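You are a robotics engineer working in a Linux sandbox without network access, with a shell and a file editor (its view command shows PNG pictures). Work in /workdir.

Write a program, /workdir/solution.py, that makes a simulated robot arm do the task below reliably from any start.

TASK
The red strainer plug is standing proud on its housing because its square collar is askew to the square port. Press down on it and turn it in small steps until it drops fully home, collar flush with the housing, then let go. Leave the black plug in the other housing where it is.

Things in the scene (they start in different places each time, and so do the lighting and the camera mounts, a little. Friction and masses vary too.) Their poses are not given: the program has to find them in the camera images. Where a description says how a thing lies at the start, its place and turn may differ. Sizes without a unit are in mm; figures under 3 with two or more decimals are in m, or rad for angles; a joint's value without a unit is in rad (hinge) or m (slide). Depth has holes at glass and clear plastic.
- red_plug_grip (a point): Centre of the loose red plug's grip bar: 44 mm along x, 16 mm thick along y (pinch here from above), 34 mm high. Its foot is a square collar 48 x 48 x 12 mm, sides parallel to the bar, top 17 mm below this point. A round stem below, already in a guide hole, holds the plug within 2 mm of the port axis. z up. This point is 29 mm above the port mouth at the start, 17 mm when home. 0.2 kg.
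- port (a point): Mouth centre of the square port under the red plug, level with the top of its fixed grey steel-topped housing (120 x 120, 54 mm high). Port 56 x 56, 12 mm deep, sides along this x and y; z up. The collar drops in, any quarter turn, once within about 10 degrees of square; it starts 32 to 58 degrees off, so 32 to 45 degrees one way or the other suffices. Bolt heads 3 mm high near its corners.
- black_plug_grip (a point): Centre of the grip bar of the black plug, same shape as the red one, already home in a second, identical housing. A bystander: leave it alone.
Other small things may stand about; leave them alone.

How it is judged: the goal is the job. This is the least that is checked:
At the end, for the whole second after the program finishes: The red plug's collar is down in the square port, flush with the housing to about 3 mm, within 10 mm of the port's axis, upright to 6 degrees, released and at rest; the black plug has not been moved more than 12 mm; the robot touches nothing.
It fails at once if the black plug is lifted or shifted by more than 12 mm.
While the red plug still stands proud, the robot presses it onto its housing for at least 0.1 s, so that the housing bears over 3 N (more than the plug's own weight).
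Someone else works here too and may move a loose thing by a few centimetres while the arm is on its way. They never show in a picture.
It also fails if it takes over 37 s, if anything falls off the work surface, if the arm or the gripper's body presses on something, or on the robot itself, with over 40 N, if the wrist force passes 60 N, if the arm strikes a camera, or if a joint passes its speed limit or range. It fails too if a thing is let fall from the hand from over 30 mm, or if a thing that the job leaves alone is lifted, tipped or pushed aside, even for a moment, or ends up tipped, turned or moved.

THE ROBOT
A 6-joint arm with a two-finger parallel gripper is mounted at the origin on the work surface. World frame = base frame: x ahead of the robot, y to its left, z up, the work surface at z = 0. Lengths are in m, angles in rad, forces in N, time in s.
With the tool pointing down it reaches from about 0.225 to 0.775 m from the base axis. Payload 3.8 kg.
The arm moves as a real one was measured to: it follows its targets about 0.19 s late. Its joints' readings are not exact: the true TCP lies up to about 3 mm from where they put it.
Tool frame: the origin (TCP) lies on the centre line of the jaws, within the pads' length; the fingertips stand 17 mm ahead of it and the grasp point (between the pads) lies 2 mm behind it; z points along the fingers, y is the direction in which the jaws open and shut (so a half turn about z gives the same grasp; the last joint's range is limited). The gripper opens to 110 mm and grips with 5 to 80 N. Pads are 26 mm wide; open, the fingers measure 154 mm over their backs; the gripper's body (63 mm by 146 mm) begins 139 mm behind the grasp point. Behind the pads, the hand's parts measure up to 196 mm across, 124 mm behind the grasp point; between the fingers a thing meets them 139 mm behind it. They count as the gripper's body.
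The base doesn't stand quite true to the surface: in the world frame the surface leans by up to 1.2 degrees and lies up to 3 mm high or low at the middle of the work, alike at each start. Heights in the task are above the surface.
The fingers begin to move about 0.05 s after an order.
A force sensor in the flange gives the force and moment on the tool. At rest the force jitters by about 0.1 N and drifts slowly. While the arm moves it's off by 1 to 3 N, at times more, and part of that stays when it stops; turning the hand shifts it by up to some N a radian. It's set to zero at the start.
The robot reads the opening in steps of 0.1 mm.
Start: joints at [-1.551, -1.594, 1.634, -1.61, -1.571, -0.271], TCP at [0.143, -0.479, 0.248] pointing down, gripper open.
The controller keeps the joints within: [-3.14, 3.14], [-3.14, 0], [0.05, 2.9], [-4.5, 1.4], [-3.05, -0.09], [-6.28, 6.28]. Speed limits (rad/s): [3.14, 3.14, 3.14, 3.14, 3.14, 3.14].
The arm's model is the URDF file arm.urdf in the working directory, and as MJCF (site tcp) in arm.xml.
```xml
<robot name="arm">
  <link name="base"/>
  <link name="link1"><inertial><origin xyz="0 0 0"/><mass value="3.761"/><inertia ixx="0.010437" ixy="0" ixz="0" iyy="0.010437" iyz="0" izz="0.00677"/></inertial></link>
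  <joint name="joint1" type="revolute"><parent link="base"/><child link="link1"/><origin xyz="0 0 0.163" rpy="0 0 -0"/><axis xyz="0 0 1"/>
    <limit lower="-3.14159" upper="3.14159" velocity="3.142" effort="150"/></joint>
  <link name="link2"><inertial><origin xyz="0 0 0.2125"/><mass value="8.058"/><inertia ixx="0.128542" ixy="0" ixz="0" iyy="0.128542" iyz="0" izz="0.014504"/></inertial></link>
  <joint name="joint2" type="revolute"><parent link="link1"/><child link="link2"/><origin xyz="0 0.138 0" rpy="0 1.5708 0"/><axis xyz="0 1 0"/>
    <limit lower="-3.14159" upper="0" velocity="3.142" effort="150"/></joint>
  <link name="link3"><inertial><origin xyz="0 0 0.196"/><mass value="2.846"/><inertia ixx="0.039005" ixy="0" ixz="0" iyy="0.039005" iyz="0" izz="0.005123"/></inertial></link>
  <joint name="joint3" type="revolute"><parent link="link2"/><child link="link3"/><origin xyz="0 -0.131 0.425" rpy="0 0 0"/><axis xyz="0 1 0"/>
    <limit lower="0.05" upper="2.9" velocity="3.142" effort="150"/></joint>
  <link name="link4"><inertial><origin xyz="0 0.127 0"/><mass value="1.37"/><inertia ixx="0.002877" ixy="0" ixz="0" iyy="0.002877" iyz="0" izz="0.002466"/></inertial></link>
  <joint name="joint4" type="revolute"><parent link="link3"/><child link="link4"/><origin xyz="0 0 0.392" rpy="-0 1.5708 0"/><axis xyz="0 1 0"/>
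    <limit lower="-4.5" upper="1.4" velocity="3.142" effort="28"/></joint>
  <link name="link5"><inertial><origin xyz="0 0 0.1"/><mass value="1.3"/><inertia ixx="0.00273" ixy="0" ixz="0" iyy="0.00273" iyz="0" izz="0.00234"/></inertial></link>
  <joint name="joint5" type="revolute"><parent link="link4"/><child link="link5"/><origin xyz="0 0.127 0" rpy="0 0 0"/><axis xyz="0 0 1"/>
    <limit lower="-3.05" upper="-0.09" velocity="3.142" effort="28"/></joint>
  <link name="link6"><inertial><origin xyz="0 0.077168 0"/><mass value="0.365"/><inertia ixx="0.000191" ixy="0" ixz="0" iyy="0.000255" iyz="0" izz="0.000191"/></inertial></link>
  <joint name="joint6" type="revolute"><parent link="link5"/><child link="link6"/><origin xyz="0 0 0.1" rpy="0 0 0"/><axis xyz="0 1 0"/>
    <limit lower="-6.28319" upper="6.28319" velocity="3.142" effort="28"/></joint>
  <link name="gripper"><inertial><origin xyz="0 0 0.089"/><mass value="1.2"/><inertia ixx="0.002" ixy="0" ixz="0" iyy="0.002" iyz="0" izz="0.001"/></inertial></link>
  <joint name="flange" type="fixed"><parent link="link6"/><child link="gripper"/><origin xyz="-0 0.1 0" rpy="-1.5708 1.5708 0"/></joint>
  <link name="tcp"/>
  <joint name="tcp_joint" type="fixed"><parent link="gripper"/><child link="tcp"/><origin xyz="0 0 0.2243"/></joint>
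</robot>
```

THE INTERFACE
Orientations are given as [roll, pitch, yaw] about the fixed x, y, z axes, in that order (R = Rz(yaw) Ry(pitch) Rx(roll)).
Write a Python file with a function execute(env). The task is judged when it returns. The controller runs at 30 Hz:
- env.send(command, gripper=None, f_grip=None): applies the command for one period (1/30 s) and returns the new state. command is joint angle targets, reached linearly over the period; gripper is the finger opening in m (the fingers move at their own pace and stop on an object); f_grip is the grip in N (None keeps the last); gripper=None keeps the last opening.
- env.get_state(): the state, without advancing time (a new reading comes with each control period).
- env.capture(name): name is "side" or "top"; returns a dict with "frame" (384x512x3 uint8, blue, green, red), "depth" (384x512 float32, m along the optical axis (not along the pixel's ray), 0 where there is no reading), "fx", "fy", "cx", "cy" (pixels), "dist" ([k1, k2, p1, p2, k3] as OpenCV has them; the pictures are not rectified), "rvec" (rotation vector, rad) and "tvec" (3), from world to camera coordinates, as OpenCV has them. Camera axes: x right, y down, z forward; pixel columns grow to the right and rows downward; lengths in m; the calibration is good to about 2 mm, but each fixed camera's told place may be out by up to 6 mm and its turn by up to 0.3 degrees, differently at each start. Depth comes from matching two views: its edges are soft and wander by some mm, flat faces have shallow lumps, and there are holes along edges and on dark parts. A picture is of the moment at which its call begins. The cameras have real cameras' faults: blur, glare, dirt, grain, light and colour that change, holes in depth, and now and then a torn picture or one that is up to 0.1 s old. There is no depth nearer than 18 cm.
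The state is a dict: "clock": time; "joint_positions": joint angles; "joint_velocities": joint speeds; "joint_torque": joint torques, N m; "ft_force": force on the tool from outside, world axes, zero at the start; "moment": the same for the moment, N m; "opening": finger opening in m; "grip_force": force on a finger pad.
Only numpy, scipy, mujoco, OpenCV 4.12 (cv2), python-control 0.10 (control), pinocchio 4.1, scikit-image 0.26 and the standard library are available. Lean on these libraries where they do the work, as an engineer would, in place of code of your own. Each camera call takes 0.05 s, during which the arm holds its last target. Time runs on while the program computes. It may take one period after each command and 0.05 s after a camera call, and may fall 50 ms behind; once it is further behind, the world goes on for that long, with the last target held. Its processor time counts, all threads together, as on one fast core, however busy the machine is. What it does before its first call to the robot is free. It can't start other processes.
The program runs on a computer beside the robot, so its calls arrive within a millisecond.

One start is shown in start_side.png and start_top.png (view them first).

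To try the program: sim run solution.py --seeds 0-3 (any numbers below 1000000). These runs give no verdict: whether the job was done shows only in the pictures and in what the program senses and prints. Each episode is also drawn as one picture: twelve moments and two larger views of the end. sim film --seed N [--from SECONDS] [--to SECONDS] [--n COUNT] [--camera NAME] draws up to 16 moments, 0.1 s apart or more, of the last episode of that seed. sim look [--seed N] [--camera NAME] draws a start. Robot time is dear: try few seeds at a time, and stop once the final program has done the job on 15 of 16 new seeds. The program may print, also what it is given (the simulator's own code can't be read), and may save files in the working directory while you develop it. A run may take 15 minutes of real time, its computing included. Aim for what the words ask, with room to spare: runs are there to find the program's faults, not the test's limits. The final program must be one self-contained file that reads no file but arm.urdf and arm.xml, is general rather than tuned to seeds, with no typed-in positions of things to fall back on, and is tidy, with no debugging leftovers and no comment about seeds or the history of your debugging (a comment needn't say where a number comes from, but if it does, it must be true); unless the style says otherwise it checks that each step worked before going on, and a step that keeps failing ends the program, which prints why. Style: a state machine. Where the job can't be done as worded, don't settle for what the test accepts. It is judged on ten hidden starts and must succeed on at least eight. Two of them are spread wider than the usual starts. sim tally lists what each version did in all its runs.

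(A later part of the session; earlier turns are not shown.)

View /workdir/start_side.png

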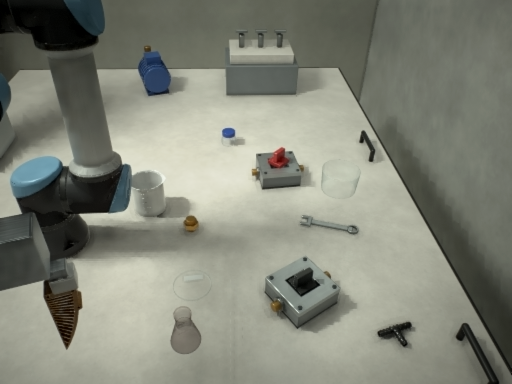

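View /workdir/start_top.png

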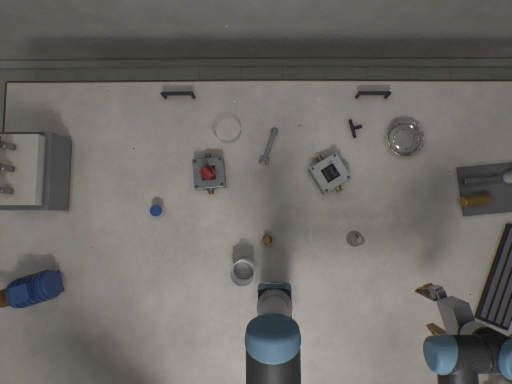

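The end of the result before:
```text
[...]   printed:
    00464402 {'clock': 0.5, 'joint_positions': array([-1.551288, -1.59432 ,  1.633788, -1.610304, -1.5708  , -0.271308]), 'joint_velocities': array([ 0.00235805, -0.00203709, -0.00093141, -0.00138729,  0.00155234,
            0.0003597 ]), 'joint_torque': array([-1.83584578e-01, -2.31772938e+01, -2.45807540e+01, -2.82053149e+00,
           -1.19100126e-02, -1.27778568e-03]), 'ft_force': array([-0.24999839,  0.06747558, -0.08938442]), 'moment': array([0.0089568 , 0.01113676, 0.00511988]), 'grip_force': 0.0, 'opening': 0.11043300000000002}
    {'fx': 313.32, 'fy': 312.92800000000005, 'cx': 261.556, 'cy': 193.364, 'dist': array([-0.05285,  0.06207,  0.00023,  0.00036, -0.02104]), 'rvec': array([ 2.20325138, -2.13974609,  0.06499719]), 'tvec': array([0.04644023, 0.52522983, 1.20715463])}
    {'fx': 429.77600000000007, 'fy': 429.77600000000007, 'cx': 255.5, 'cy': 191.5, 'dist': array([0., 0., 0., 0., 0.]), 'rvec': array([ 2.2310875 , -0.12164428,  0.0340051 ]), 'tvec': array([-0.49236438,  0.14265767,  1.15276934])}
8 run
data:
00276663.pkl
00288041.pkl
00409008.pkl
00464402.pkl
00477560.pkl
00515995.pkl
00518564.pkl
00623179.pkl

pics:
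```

```bash
cd /workdir; cat > v.py <<'E'
import pickle,glob,numpy as np,cv2,os
fs=sorted(glob.glob('data/*.pkl'),key=os.path.getmtime)
rows=[];full=[]
for f in fs:
    d=pickle.load(open(f,'rb'));r=[]
    full.append(np.hstack([d['top'][0]['frame'],d['side'][0]['frame']]))
    for n in('top','side'):
        c=d[n][0];im=c['frame'].astype(int)
        m=((im[...,2]>1.8*im[...,1])&(im[...,2]>1.8*im[...,0])&(im[...,2]>50)&(im[...,1]<im[...,0]+15)).astype('u1')
        k,l,s,ce=cv2.connectedComponentsWithStats(m);i=1+s[1:,4].argmax();u,v=ce[i].astype(int);h=28 if n=='top' else 44
        print(f,n,s[1:,4],np.median(im[l==i],0))
        r.append(cv2.resize(c['frame'][v-h:v+h,u-h:u+h],(240,240),interpolation=cv2.INTER_CUBIC))
        D=c['depth'][v-h:v+h,u-h:u+h];R=cv2.Rodrigues(c['rvec'])[0]
        uu,vv=np.meshgrid(np.arange(u-h,u+h),np.arange(v-h,v+h))
        P=(np.stack([(uu-c['cx'])/c['fx']*D,(vv-c['cy'])/c['fy']*D,D],-1)-c['tvec'])@R
        z=cv2.applyColorMap(np.clip((P[...,2]+.015)/.13*255,0,255).astype('u1'),cv2.COLORMAP_TURBO);z[D==0]=0
        r.append(cv2.resize(z,(240,240),interpolation=0))
    rows.append(np.hstack(r))
cv2.imwrite('a.png',np.hstack([np.vstack(rows[:4]),np.vstack(rows[4:8])]))
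cv2.imwrite('b.png',np.hstack([np.vstack(full[:4]),np.vstack(full[4:8])]))
E
python3 v.py
```

View /workdir/a.png

View /workdir/b.png

```text
data/00518564.pkl top [140] [ 46.5  46.  105. ]
data/00518564.pkl side [63  1] [18. 22. 55.]
Traceback (most recent call last):
  File "/workdir/v.py", line 10, in <module>
    k,l,s,ce=cv2.connectedComponentsWithStats(m);i=1+s[1:,4].argmax();u,v=ce[i].astype(int);h=28 if n=='top' else 44
                                                     ~~~~~~~~~~~~~~^^
ValueError: attempt to get argmax of an empty sequence
```

```text
The path /workdir/a.png does not exist. Please provide a valid path.
```

```text
The path /workdir/b.png does not exist. Please provide a valid path.
```

```bash
cd /workdir; i=0; for t in 00409008 00623179 00288041 00518564 00515995 00477560 00276663 00464402; do mv data/$t.pkl data/s$i.pkl; i=$((i+1)); done
sed -i 's/,key=os.path.getmtime//; s/1\.8\*/1.45*/g; s/>50)/>35)/; s/+15))/+10))/' v.py; python3 v.py
```

View /workdir/a.png

View /workdir/b.png

```text
Traceback (most recent call last):
  File "/workdir/v.py", line 10, in <module>
    k,l,s,ce=cv2.connectedComponentsWithStats(m);i=1+s[1:,4].argmax();u,v=ce[i].astype(int);h=28 if n=='top' else 44
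                                                     ~~~~~~~~~~~~~~^^
ValueError: attempt to get argmax of an empty sequence
```

```text
The path /workdir/a.png does not exist. Please provide a valid path.
```

```text
The path /workdir/b.png does not exist. Please provide a valid path.
```

```bash
cd /workdir; python3 -c "
import pickle,numpy as np,cv2
full=[]
for i in range(8):
    d=pickle.load(open(f'data/s{i}.pkl','rb'))
    full.append(np.hstack([d['top'][0]['frame'],d['side'][0]['frame']]))
cv2.imwrite('b.png',np.hstack([np.vstack(full[:4]),np.vstack(full[4:8])]))
d=pickle.load(open(f'data/s0.pkl','rb'))
"
```

View /workdir/b.png

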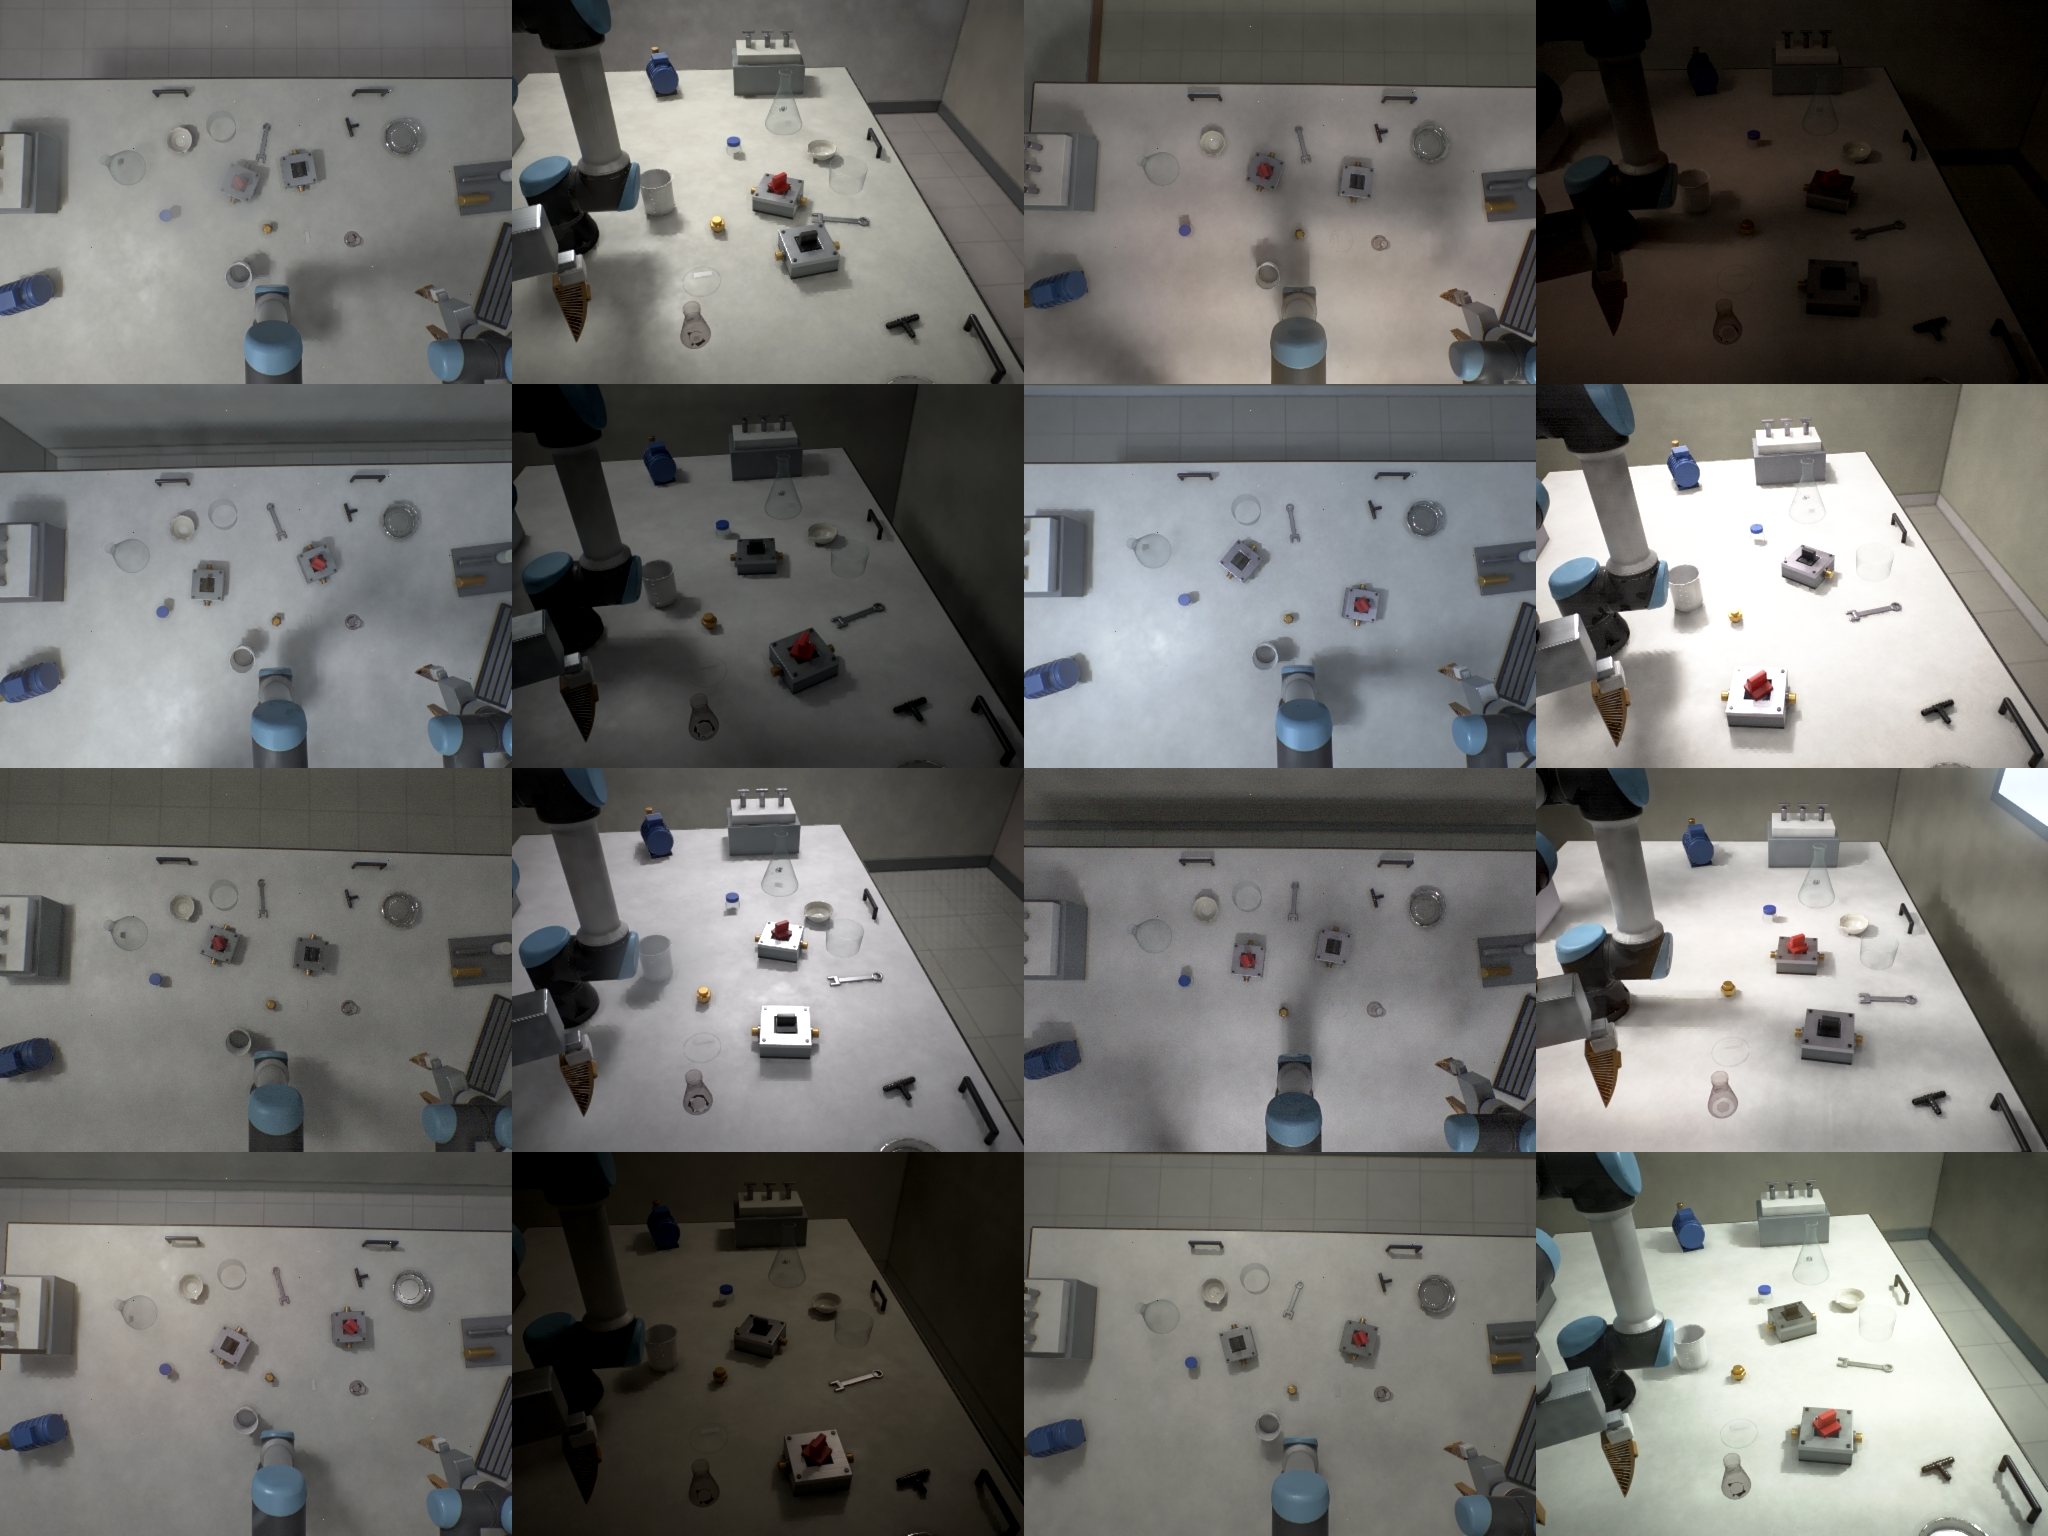

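```bash
cd /workdir; cat > v.py <<'E'
import pickle,numpy as np,cv2
T=[(241,182),(318,180),(220,175),(351,175),(241,170),(339,220),(224,192),(336,186)]
S=[(266,187),(291,265),(270,165),(305,296),(296,180),(222,302),(262,177),(292,271)]
rows=[]
for i in range(8):
    d=pickle.load(open(f'data/s{i}.pkl','rb'));r=[]
    for n,(u,v) in(('top',T[i]),('side',S[i])):
        c=d[n][0];h=26 if n=='top' else 42
        im=np.median([x['frame'] for x in d[n]],0)[v-h:v+h,u-h:u+h];im=np.clip(im*230/np.percentile(im,98),0,255).astype('u1')
        r.append(cv2.resize(im,(250,250),interpolation=cv2.INTER_CUBIC))
        D=c['depth'][v-h:v+h,u-h:u+h];R=cv2.Rodrigues(c['rvec'])[0]
        uu,vv=np.meshgrid(np.arange(u-h,u+h),np.arange(v-h,v+h))
        P=(np.stack([(uu-c['cx'])/c['fx']*D,(vv-c['cy'])/c['fy']*D,D],-1)-c['tvec'])@R
        z=cv2.applyColorMap(np.clip((P[...,2]+.015)/.13*255,0,255).astype('u1'),cv2.COLORMAP_TURBO);z[D==0]=0
        r.append(cv2.resize(z,(250,250),interpolation=0))
        A=np.array([x['depth'][v-h:v+h,u-h:u+h] for x in d[n]]);ok=(A>0).all(0)
        print(i,n,-R.T@c['tvec'],'temporal sd',np.median(A.std(0)[ok]),ok.mean(),(A>0).any(0).mean())
    rows.append(np.hstack(r))
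cv2.imwrite('a.png',np.hstack([np.vstack(rows[:4]),np.vstack(rows[4:8])]))
E
python3 v.py
```

View /workdir/a.png

```text
0 top [0.44762881 0.03553153 1.24068745] temporal sd 0.0023116923 0.9441568047337278 1.0
0 side [ 0.44146192 -0.86254067  0.79289312] temporal sd 0.0029800956 0.909155328798186 0.9906462585034014
1 top [0.43001192 0.04602424 1.26169426] temporal sd 0.0024114337 0.952292899408284 1.0
1 side [ 0.44095248 -0.84826659  0.80736327] temporal sd 0.002192387 0.7814625850340136 0.9994331065759637
2 top [0.441413   0.06295916 1.26712816] temporal sd 0.0023892645 0.9511834319526628 1.0
2 side [ 0.43711125 -0.84441792  0.82911474] temporal sd 0.0032501323 0.8792517006802721 0.9781746031746031
3 top [0.45443791 0.04615744 1.26804339] temporal sd 0.0024037552 0.9611686390532544 1.0
3 side [ 0.42100474 -0.83868893  0.79357139] temporal sd 0.0019575232 0.7692743764172335 0.999858276643991
4 top [0.43105024 0.03290856 1.26503888] temporal sd 0.0024780966 0.9541420118343196 1.0
4 side [ 0.45650908 -0.87546487  0.82188514] temporal sd 0.0034319279 0.6662414965986394 0.9954648526077098
5 top [0.44001207 0.05790108 1.25285359] temporal sd 0.002405437 0.9585798816568047 1.0
5 side [ 0.42394917 -0.85159806  0.81270619] temporal sd 0.0019226128 0.6666666666666666 1.0
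6 top [0.46716587 0.03189405 1.25530695] temporal sd 0.00238613 0.9460059171597633 1.0
6 side [ 0.44154402 -0.86202893  0.80615728] temporal sd 0.0032217992 0.8786848072562359 0.9625850340136054
7 top [0.4268926  0.03665793 1.24565817] temporal sd 0.0023550172 0.9652366863905325 1.0
7 side [ 0.42291364 -0.86687741  0.813215  ] temporal sd 0.0021188953 0.8969671201814059 0.9997165532879818
```

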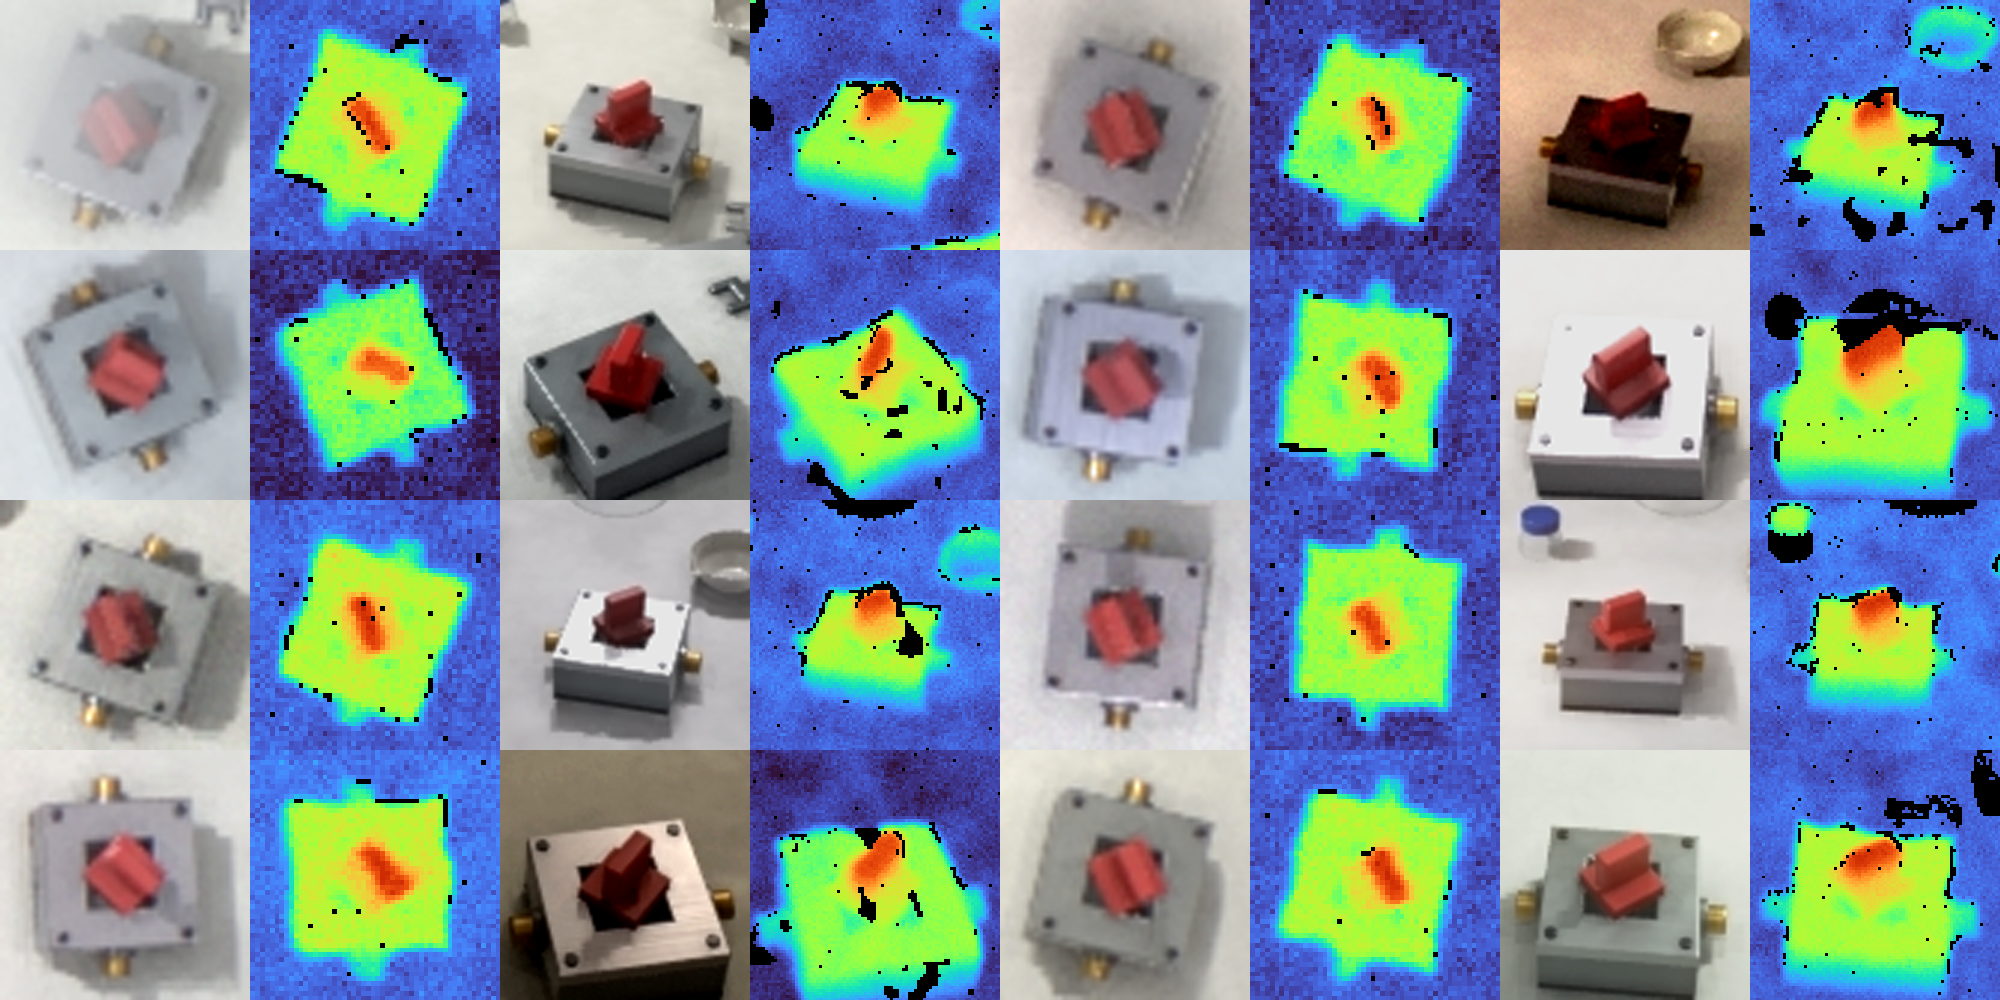

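```bash
cd /workdir; cat > solution.py <<'E'
"""Seat the red strainer plug: pinch its bar, press, and turn in small steps until it drops home.

The housings are found by their shape in the top camera's depth, and the plug's pose is refined
from its red outline in both cameras. The cameras' placement errors are larger than the plug's
play in its guide hole, so the hand yields to sideways forces whenever it holds the plug.
"""
from collections import deque
from dataclasses import dataclass
from enum import Enum, auto
from itertools import product

import cv2
import mujoco
import numpy as np
from scipy import ndimage
from scipy.optimize import least_squares
from scipy.spatial.transform import Rotation
from scipy.special import expit

DT = 1 / 30
QUARTER_TURN = np.pi / 2

# Geometry (m).
HOUSING_HEIGHT = 0.054
COLLAR_SIDE, COLLAR_HEIGHT = 0.048, 0.012
BAR_LENGTH, BAR_THICKNESS, BAR_HEIGHT = 0.044, 0.016, 0.034
FINGERTIP_AHEAD = 0.017

# Motion (m, rad, s).
TIP_CLEARANCE = 0.008       # fingertips above the collar at the grasp
HOVER_HEIGHT = 0.19         # TCP above the port mouth before and after the work
JAW_GAP = 0.056
SETTLE_TIME = 0.35
TURN_STEP = np.radians(4)
TURN_STEP_TIME, TURN_PAUSE = 0.2, 0.25
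TURN_OVERRUN = np.radians(20)   # how far to search past the angle that looked square

# Forces (N) and compliance (m/s per N).
LIGHT_GRIP, FIRM_GRIP = 6.0, 40.0
PRESS_FORCE = 10.0
BUMP_FORCE, OVERLOAD_FORCE = 12.0, 32.0
SIDE_DEADBAND = 2.0
SIDE_GAIN, PRESS_GAIN = 3e-4, 2e-4

MAX_FAILURES = 3
WORK_DEADLINE = 33.0        # s; leaves time to let go and withdraw


class StepFailed(Exception):
    """A step's own check showed that it did not work."""


def wrap(angle, period):
    """The equivalent angle nearest to zero."""
    return (angle + period / 2) % period - period / 2


def ease(duration):
    """Minimum-jerk progress from 0 to 1, one value per control period."""
    t = np.linspace(0, 1, max(2, round(duration / DT)) + 1)[1:]
    return t ** 3 * (10 - 15 * t + 6 * t ** 2)


# ---------------------------------------------------------------- perception

class View:
    """The median of a few pictures from one camera, as world points and redness per pixel."""

    def __init__(self, env, name, count=5):
        shots = [env.capture(name) for _ in range(count)]
        cam = shots[0]
        self.matrix = np.array([[cam["fx"], 0, cam["cx"]], [0, cam["fy"], cam["cy"]], [0, 0, 1]])
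        self.dist, self.rvec, self.tvec = (np.asarray(cam[k], float) for k in ("dist", "rvec", "tvec"))

        depths = np.ma.masked_less_equal([shot["depth"] for shot in shots], 0)
        depth = np.ma.median(depths, axis=0).filled(np.nan)
        pixels = np.dstack(np.indices(depth.shape, dtype=np.float32)[::-1])
        rays = cv2.undistortPoints(pixels.reshape(-1, 1, 2), self.matrix, self.dist).reshape(pixels.shape)
        self.points = (np.dstack([rays * depth[..., None], depth]) - self.tvec) @ cv2.Rodrigues(self.rvec)[0]

        # The scene is mostly grey, so its mean colour stands for white balance and exposure.
        colour = np.sort([shot["frame"] for shot in shots], axis=0)[count // 2]
        blue, green, red = np.moveaxis(colour / np.maximum(cv2.mean(colour)[:3], 1), -1, 0)
        self.redness = red - (blue + green) / 2

    def project(self, points):
        return cv2.projectPoints(np.atleast_2d(points), self.rvec, self.tvec, self.matrix, self.dist)[0][:, 0]

    def radius(self, centre):
        """Each pixel's horizontal distance from a point."""
        return np.hypot(self.points[..., 0] - centre[0], self.points[..., 1] - centre[1])

    def lid_level(self, centre):
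        """World z, as this camera sees it, of the housing top near a point; None if hidden."""
        radius, z = self.radius(centre), self.points[..., 2]
        lid = (radius > 0.038) & (radius < 0.052) & (np.abs(z - centre[2]) < 0.02)
        return np.median(z[lid]) if lid.sum() > 40 else None


@dataclass
class Site:
    """A housing and the plug in it."""
    mouth: np.ndarray       # where the plug's axis meets the housing top
    up: np.ndarray          # normal of the work surface
    port_yaw: float
    bar_yaw: float
    proud: float            # collar top above the housing top
    redness: float


def fit_surface(view):
    """Coefficients (a, b, c) of the work surface z = a x + b y + c."""
    points = view.points[::6, ::6].reshape(-1, 3)
    points = points[(np.abs(points[:, 2]) < 0.035) & (np.hypot(points[:, 0], points[:, 1]) < 0.8)]
    if len(points) < 200:
        raise StepFailed("the work surface is not visible")
    design = np.c_[points[:, :2], np.ones(len(points))]
    return least_squares(lambda c: design @ c - points[:, 2], np.zeros(3), loss="soft_l1", f_scale=0.002).x


def symmetry_angle(points, order):
    """Direction in which a flat shape with the given rotational symmetry reaches furthest."""
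    z = points[:, 0] + 1j * points[:, 1]
    return np.angle(np.sum((z - z.mean()) ** order)) / order


def find_sites(top):
    """Every broad, flat lid at housing height that has a bar standing at its middle."""
    a, b, c = fit_surface(top)
    up = np.array([-a, -b, 1]) / np.linalg.norm([a, b, 1])
    height = top.points @ [-a, -b, 1] - c
    nearest = ndimage.distance_transform_edt(np.isnan(height), return_distances=False, return_indices=True)
    filled = height[tuple(nearest)]
    raised = ((filled > 0.03) & (filled < 0.125)).astype(np.uint8)
    pixel_size = top.tvec[2] / top.matrix[0, 0]
    cores, count = ndimage.label(cv2.distanceTransform(raised, cv2.DIST_L2, 5) * pixel_size > 0.045)

    sites = []
    for label in range(1, count + 1):
        core = top.points[(cores == label) & np.isfinite(height)]
        if len(core) == 0:
            continue
        radius = top.radius(core.mean(axis=0))
        level = np.abs(height - HOUSING_HEIGHT) < 0.009
        ring = (radius > 0.038) & (radius < 0.052)
        bar = (radius < 0.034) & (height > HOUSING_HEIGHT + 0.026)
        if ring.sum() < 40 or level[ring].mean() < 0.7 or bar.sum() < 12:
            continue
        lid = top.points[(radius < 0.09) & (height > HOUSING_HEIGHT - 0.012)]
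        bar_top = np.percentile(height[bar], 75) - np.median(height[ring])
        sites.append(Site(mouth=np.r_[lid[:, :2].mean(axis=0), np.median(top.points[ring, 2])], up=up,
                          port_yaw=symmetry_angle(lid, 4) + QUARTER_TURN / 2,
                          bar_yaw=symmetry_angle(top.points[bar], 2),
                          proud=bar_top - BAR_HEIGHT,
                          redness=np.median(top.redness[bar]) - np.median(top.redness[ring])))
    return sites


def plug_outline(view, pixels, foot, yaw):
    """Soft silhouette, at the given pixels, of a plug whose collar stands at `foot`."""
    turn = Rotation.from_euler("z", yaw).as_matrix()
    inside = []
    for length, width, heights in ((COLLAR_SIDE, COLLAR_SIDE, (0, COLLAR_HEIGHT)),
                                   (BAR_LENGTH, BAR_THICKNESS, (0, COLLAR_HEIGHT + BAR_HEIGHT))):
        box = np.array(list(product((-length / 2, length / 2), (-width / 2, width / 2), heights)))
        corners = view.project(box @ turn.T + foot)
        hull = corners[cv2.convexHull(corners.astype(np.float32), returnPoints=False)[:, 0]]
        edges = np.roll(hull, -1, axis=0) - hull
        inward = edges[:, ::-1] * [-1, 1] / np.linalg.norm(edges, axis=1, keepdims=True)
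        inside.append((pixels @ inward.T - (hull * inward).sum(axis=1)).min(axis=1))
    return expit(np.maximum(*inside) / 0.6)


def fit_plug(view, site):
    """(x, y, z, yaw) of the proud plug's foot from its red outline; None if it is not seen there."""
    z = view.lid_level(site.mouth)
    if z is None:
        return None
    bounds = view.project(site.mouth + list(product((-0.04, 0.04), (-0.04, 0.04), (0, 0.055))))
    low = np.maximum(bounds.min(axis=0), 0).astype(int)
    high = np.minimum(bounds.max(axis=0) + 1, view.redness.shape[::-1]).astype(int)
    pixels = np.mgrid[low[0]:high[0], low[1]:high[1]].reshape(2, -1).T
    seen = view.redness[pixels[:, 1], pixels[:, 0]]
    seen = (seen - seen.mean()) / (np.linalg.norm(seen - seen.mean()) + 1e-9)

    def mismatch(pose):
        model = plug_outline(view, pixels, np.r_[pose[:2], z], pose[2])
        model -= model.mean()
        return model / (np.linalg.norm(model) + 1e-9) - seen

    fit = least_squares(mismatch, np.r_[site.mouth[:2], site.bar_yaw], x_scale=[0.001, 0.001, 0.03],
                        bounds=(np.r_[site.mouth[:2] - 0.03, site.bar_yaw - 0.4],
                                np.r_[site.mouth[:2] + 0.03, site.bar_yaw + 0.4]), ftol=1e-4, max_nfev=30)
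    correlation = 1 - fit.cost
    if correlation < 0.7 or fit.active_mask.any():
        return None
    return np.r_[fit.x[:2], z, fit.x[2]]


# ---------------------------------------------------------------- arm

class Arm:
    """Cartesian control of the downward-pointing tool, with a filtered and tared force reading."""

    def __init__(self, env):
        self.model = mujoco.MjModel.from_xml_path("arm.xml")
        self.data = mujoco.MjData(self.model)
        self.env = env
        self.state = env.get_state()
        self.joints = np.array(self.state["joint_positions"])
        self.target, rotation = self.forward(self.joints)
        self.yaw = np.arctan2(rotation[1, 0], rotation[0, 0])
        self.up = np.array([0.0, 0.0, 1.0])
        self.forces = deque([self.state["ft_force"]], maxlen=3)
        self.force_zero = np.zeros(3)

    @property
    def position(self):
        return self.forward(self.state["joint_positions"])[0]

    @property
    def force(self):
        return np.mean(self.forces, axis=0) - self.force_zero

    def tare(self):
        self.force_zero = np.mean(self.forces, axis=0)

    def forward(self, joints):
        self.data.qpos[:] = joints
        mujoco.mj_kinematics(self.model, self.data)
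        tcp = self.data.site("tcp")
        return tcp.xpos.copy(), tcp.xmat.reshape(3, 3).copy()

    def inverse(self, position, yaw):
        """Joint angles, near the present ones, that hold the tool square to the work surface."""
        goal = Rotation.from_rotvec(np.cross([0, 0, 1], self.up)) * Rotation.from_euler("xz", [np.pi, yaw])
        joints, jacobian = self.joints.copy(), np.zeros((6, 6))
        for _ in range(20):
            at, rotation = self.forward(joints)
            error = np.r_[position - at, (goal * Rotation.from_matrix(rotation.T)).as_rotvec()]
            if np.linalg.norm(error) < 1e-6:
                low, high = self.model.jnt_range.T
                if np.all((joints > low + 0.02) & (joints < high - 0.02)):
                    return joints
                break
            mujoco.mj_comPos(self.model, self.data)
            mujoco.mj_jacSite(self.model, self.data, jacobian[:3], jacobian[3:], self.model.site("tcp").id)
            joints += np.linalg.lstsq(jacobian, error, rcond=1e-3)[0]
        raise StepFailed(f"{np.round(position, 3)} is out of reach")

    def step(self, position=None, yaw=None, **gripper):
        """Run one control period; whatever is not given stays as it was."""
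        position = self.target if position is None else position
        yaw = self.yaw if yaw is None else yaw
        self.joints = self.inverse(position, yaw)
        self.target, self.yaw = position, yaw
        self.state = self.env.send(self.joints, **gripper)
        self.forces.append(self.state["ft_force"])

    def hold(self, duration, **gripper):
        for _ in range(round(duration / DT)):
            self.step(**gripper)

    def swing(self, position, yaw):
        """Travel on an arc about the base axis."""
        def polar(point, tool_yaw):
            return np.array([np.hypot(*point[:2]), np.arctan2(point[1], point[0]), point[2], tool_yaw])

        start = polar(self.target, self.yaw)
        change = polar(position, yaw) - start
        duration = max(0.4, np.hypot(change[0], change[2]) / 0.2, abs(change[1]) / 0.8,
                       abs(change[3] - change[1]) / 1.1)
        for s in ease(duration):
            radius, bearing, z, tool_yaw = start + s * change
            self.step(np.array([radius * np.cos(bearing), radius * np.sin(bearing), z]), tool_yaw)

    def line(self, position, duration, guarded=False):
        """Move straight; a guarded move fails as soon as the tool meets something."""
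        start = self.target
        for s in ease(duration):
            self.step(start + s * (position - start))
            if guarded and np.linalg.norm(self.force) > BUMP_FORCE:
                self.step(self.position)
                raise StepFailed("the hand met something on its way down")

    def comply(self, press=None, yaw=None, **gripper):
        """One period of yielding sideways, while holding either the height or a downward force."""
        force = self.force
        if np.linalg.norm(force) > OVERLOAD_FORCE:
            raise StepFailed(f"the force on the hand rose to {np.linalg.norm(force):.0f} N")
        if self.state["clock"] > WORK_DEADLINE:
            raise StepFailed("time is up")
        axial = force @ self.up
        side = force - axial * self.up
        velocity = SIDE_GAIN * side * (1 - SIDE_DEADBAND / max(np.linalg.norm(side), SIDE_DEADBAND))
        if press is not None:
            velocity += PRESS_GAIN * (axial - press) * self.up
        self.step(self.target + velocity * DT, yaw, **gripper)


# ---------------------------------------------------------------- state machine

class State(Enum):
    LOCATE = auto()
    APPROACH = auto()
    DESCEND = auto()
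    GRASP = auto()
    PRESS = auto()
    TURN = auto()
    SEAT = auto()
    RELEASE = auto()
    VERIFY = auto()
    RECOVER = auto()
    DONE = auto()
    FAILED = auto()


class Job:
    """Each state is a method that returns the next state, or raises StepFailed."""

    def __init__(self, env):
        self.env = env
        self.arm = Arm(env)
        self.lookout = self.arm.target, self.arm.yaw    # the start pose hides nothing from the cameras
        self.site = None
        self.side_fit = None
        self.square_yaw = None      # tool yaw at which the collar should be square to the port
        self.turn_sign = None
        self.proud_level = None     # TCP height while pressing the proud plug
        self.failures = []

    def run(self):
        steps = {State.LOCATE: self.locate, State.APPROACH: self.approach, State.DESCEND: self.descend,
                 State.GRASP: self.grasp, State.PRESS: self.press, State.TURN: self.turn,
                 State.SEAT: self.seat, State.RELEASE: self.release, State.VERIFY: self.verify,
                 State.RECOVER: self.recover}
        state = State.LOCATE
        while state in steps:
            try:
                state = steps[state]()
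            except StepFailed as failure:
                self.failures.append(f"{state.name}: {failure}")
                print(f"Failed in {self.failures[-1]}")
                state = State.FAILED if state is State.RECOVER else State.RECOVER
        print("Done: the red plug is home." if state is State.DONE else f"Gave up. {'; '.join(self.failures)}")

    @property
    def sunk(self):
        return self.proud_level - self.arm.position @ self.site.up

    @property
    def bearing_down(self):
        return self.arm.force @ self.site.up > 0.7 * PRESS_FORCE

    def above_mouth(self, height):
        return self.site.mouth + height * self.site.up

    def press_until_still(self, timeout):
        """Press until the plug bears the force and has stopped sinking."""
        levels = deque(maxlen=round(0.4 / DT))
        for _ in range(round(timeout / DT)):
            self.arm.comply(PRESS_FORCE)
            levels.append(self.arm.position @ self.site.up)
            if not self.bearing_down:
                levels.clear()
            elif len(levels) == levels.maxlen and np.ptp(levels) < 0.0003:
                return
        raise StepFailed("the plug does not bear a steady press")

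    def turn_by(self, angle):
        """One small turn under pressure, then a pause to feel for the drop."""
        start = self.arm.yaw
        for s in np.r_[ease(TURN_STEP_TIME), np.ones(round(TURN_PAUSE / DT))]:
            self.arm.comply(PRESS_FORCE, start + s * angle)

    def withdraw(self):
        """Open the hand, lift it straight off the plug and return to the lookout."""
        arm = self.arm
        if self.site is not None and (rise := (self.above_mouth(HOVER_HEIGHT) - arm.target) @ arm.up) > 0.01:
            start = arm.state["opening"]
            for s in ease(0.5):
                arm.step(gripper=start + s * (JAW_GAP - start))
            arm.hold(0.2)
            if arm.state["opening"] < BAR_THICKNESS + 0.015:
                raise StepFailed("the fingers did not open")
            arm.line(arm.target + rise * arm.up, 0.9)
        if arm.state["clock"] < WORK_DEADLINE:
            arm.swing(*self.lookout)

    def locate(self):
        top, side = View(self.env, "top"), View(self.env, "side")
        site = max(find_sites(top), key=lambda s: s.redness, default=None)
        if site is None or site.redness < 0.04:
            raise StepFailed("no housing with a red plug is in sight")
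        self.site, self.arm.up = site, site.up
        if self.proud_level is not None and site.proud < 0.003:
            return State.VERIFY
        self.side_fit = fit_plug(side, site)
        fits = [fit for fit in (fit_plug(top, site), self.side_fit) if fit is not None]
        if not fits:
            raise StepFailed("neither camera shows the plug's outline")
        pose = np.mean(fits, axis=0)
        site.mouth, site.bar_yaw = pose[:3], pose[3]
        print(f"Plug at {np.round(site.mouth, 4)}, {1000 * site.proud:.1f} mm proud, "
              f"{np.degrees(wrap(site.port_yaw - site.bar_yaw, QUARTER_TURN)):.0f} degrees from square")
        return State.APPROACH

    def approach(self):
        arm, site = self.arm, self.site
        # Of the two equal grasps, take the one that turns the wrist least.
        carried = arm.yaw + np.arctan2(site.mouth[1], site.mouth[0]) - np.arctan2(arm.target[1], arm.target[0])
        yaw = carried + wrap(site.bar_yaw - carried, np.pi)
        askew = wrap(site.port_yaw - site.bar_yaw, QUARTER_TURN)
        self.square_yaw, self.turn_sign = yaw + askew, np.copysign(1, askew)
        arm.step(gripper=JAW_GAP, f_grip=LIGHT_GRIP)
        arm.swing(self.above_mouth(HOVER_HEIGHT), yaw)
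        arm.hold(SETTLE_TIME)
        # The arm now hides the plug from above, but the side camera sees under the hand.
        if self.side_fit is not None:
            fit = fit_plug(View(self.env, "side"), site)
            if fit is None or np.linalg.norm((fit - self.side_fit)[:2]) > 0.008 or abs(fit[3] - self.side_fit[3]) > 0.25:
                raise StepFailed("the plug is no longer as it was first seen")
        return State.DESCEND

    def descend(self):
        arm = self.arm
        arm.tare()
        arm.line(self.above_mouth(COLLAR_HEIGHT + BAR_HEIGHT + TIP_CLEARANCE + FINGERTIP_AHEAD), 0.9, guarded=True)
        arm.line(self.above_mouth(COLLAR_HEIGHT + TIP_CLEARANCE + FINGERTIP_AHEAD), 0.9, guarded=True)
        arm.hold(SETTLE_TIME + 0.15)
        if np.linalg.norm(arm.force) > BUMP_FORCE or np.linalg.norm(arm.position - arm.target) > 0.003:
            raise StepFailed("the hand did not come freely around the bar")
        arm.tare()
        return State.GRASP

    def grasp(self):
        """Close lightly so that the bar centres the hand, and only then tighten."""
        arm = self.arm
        gap = JAW_GAP
        for _ in range(round(4.5 / DT)):
            gap = max(0.0, gap - 0.035 * DT)
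            arm.comply(gripper=gap, f_grip=LIGHT_GRIP)
            if arm.state["opening"] < BAR_THICKNESS + 0.002:
                break
        else:
            raise StepFailed(f"the fingers stopped {1000 * arm.state['opening']:.0f} mm apart")
        for s in ease(0.7):
            arm.comply(gripper=0.0, f_grip=LIGHT_GRIP + s * (FIRM_GRIP - LIGHT_GRIP))
        if arm.state["opening"] < BAR_THICKNESS / 2 or arm.state["grip_force"] < FIRM_GRIP / 2:
            raise StepFailed("the bar is not between the fingers")
        return State.PRESS

    def press(self):
        self.press_until_still(timeout=5.0)
        self.proud_level = self.arm.position @ self.site.up
        return State.TURN

    def turn(self):
        if self.sunk > COLLAR_HEIGHT / 6:
            return State.SEAT
        if not self.bearing_down:
            self.arm.comply(PRESS_FORCE)
        elif self.turn_sign * (self.arm.yaw - self.square_yaw) < TURN_OVERRUN:
            self.turn_by(self.turn_sign * TURN_STEP)
        else:
            raise StepFailed("the plug was turned past square without dropping")
        return State.TURN

    def seat(self):
        """Turn the collar's corners clear of the port's walls and follow it to the bottom."""
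        for _ in range(2):
            self.turn_by(np.clip(self.square_yaw - self.arm.yaw, -TURN_STEP, TURN_STEP))
        self.press_until_still(timeout=10.0)
        print(f"The plug went down {1000 * self.sunk:.1f} mm")
        if self.sunk < COLLAR_HEIGHT - 0.002:
            raise StepFailed("the plug stuck short of home")
        return State.RELEASE

    def release(self):
        for _ in range(round(0.4 / DT)):
            self.arm.comply(press=0.0)
        self.withdraw()
        return State.VERIFY

    def verify(self):
        sites = [s for s in find_sites(View(self.env, "top")) if np.linalg.norm(s.mouth - self.site.mouth) < 0.04]
        if not sites:
            raise StepFailed("the plug cannot be seen in its housing")
        print(f"The camera puts the collar {1000 * sites[0].proud:.1f} mm above the housing")
        if sites[0].proud > COLLAR_HEIGHT / 2:
            raise StepFailed("the plug still stands proud")
        return State.DONE

    def recover(self):
        self.withdraw()
        if len(self.failures) >= MAX_FAILURES or self.arm.state["clock"] > WORK_DEADLINE - 10:
            return State.FAILED
        return State.LOCATE


def execute(env):
    Job(env).run()
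E
cat > off.py <<'E'
import pickle,numpy as np,time,glob,solution as S
np.set_printoptions(precision=1,suppress=True,linewidth=200)
ls=S.least_squares
def L(*a,**k):
    r=ls(*a,**k)
    if 'bounds' in k: print('   corr %.2f nfev %d'%(1-r.cost,r.nfev),end='')
    return r
S.least_squares=L
class E:
    def __init__(s,d): s.d=d
    def capture(s,n): return s.d[n].pop()
for f in sorted(glob.glob('data/*.pkl')):
    e=E(pickle.load(open(f,'rb')));t=time.process_time()
    top,side=S.View(e,'top'),S.View(e,'side');ss=S.find_sites(top)
    print(f,[(round(s.redness,2),round(s.proud*1e3,1)) for s in ss])
    s=max(ss,key=lambda s:s.redness);print('   ',s.mouth*1e3,np.degrees([s.bar_yaw,s.port_yaw]),np.degrees(s.up[:2]))
    for v in(top,side):
        r=S.fit_plug(v,s);print(None if r is None else r*[1e3,1e3,1e3,57.3])
    print('   t',time.process_time()-t)
E
python3 off.py
```

```text
data/s0.pkl [(np.float64(0.04), np.float64(-1.6)), (np.float64(0.18), np.float64(7.2))]
    [568.8 119.4  51.9] [29.3 67.8] [-0.3 -0.3]
   corr 0.95 nfev 13[569.2 122.4  51.9  33.1]
   corr 0.97 nfev 8[563.7 120.8  52.5  34. ]
   t 0.42748889199999995
data/s1.pkl [(np.float64(0.61), np.float64(8.5)), (np.float64(0.08), np.float64(-1.2))]
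    [ 576.5 -166.1   43.8] [66.2 20.2] [-0.2 -0.5]
   corr 0.98 nfev 6[ 573.9 -168.7   44.1   61.1]
   corr 0.96 nfev 12[ 579.3 -178.5   50.    61.5]
   t 0.387317189
data/s2.pkl [(np.float64(0.5), np.float64(8.8)), (np.float64(0.02), np.float64(-1.8))]
    [595.9 205.   53.8] [23.3 71.1] [-0.5 -0.2]
   corr 0.97 nfev 5[597.2 206.2  53.8  24. ]
   corr 0.96 nfev 9[594.7 209.   54.   30.9]
   t 0.3566191550000002
data/s3.pkl [(np.float64(0.54), np.float64(8.8)), (np.float64(0.09), np.float64(-0.7))]
    [ 586.  -274.3   55.5] [47.2  5. ] [-0.3 -0. ]
   corr 0.99 nfev 5[ 586.5 -278.    55.7   45.8]
   corr 0.90 nfev 7[ 587.6 -271.9   46.8   45.4]
   t 0.4116677690000001
data/s4.pkl [(np.float64(0.46), np.float64(9.0)), (np.float64(0.04), np.float64(-1.3))]
    [617.  139.7  46.8] [19.3 71.5] [-0.2 -0.2]
   corr 0.99 nfev 12[617.9 141.6  46.8  23.4]
   corr 0.72 nfev 7[614.8 143.4  53.9  24.2]
   t 0.3651445900000003
data/s5.pkl [(np.float64(0.03), np.float64(-1.8)), (np.float64(0.51), np.float64(10.2))]
    [ 404.7 -245.9   49.4] [28.9 79.2] [-0.3 -0.3]
   corr 0.98 nfev 8[ 404.5 -249.5   49.4   30.8]
   corr 0.95 nfev 11[ 406.1 -252.5   50.5   35.3]
   t 0.3991101079999999
data/s6.pkl [(np.float64(0.01), np.float64(-2.6)), (np.float64(0.63), np.float64(7.8))]
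    [533.1 181.   48.8] [27.8 83.8] [-0.4  0. ]
   corr 0.98 nfev 5[530.4 182.   48.8  27.1]
   corr 0.96 nfev 5[533.8 181.6  55.8  28.1]
   t 0.37148697399999975
data/s7.pkl [(np.float64(0.62), np.float64(9.8)), (np.float64(0.04), np.float64(-1.5))]
    [ 555.3 -216.9   52.6] [22.  77.9] [-0.5 -0.2]
   corr 0.99 nfev 7[ 557.7 -221.    52.5   26.2]
   corr 0.97 nfev 10[ 555.  -215.2   52.7   27.2]
   t 0.35866646499999977
```

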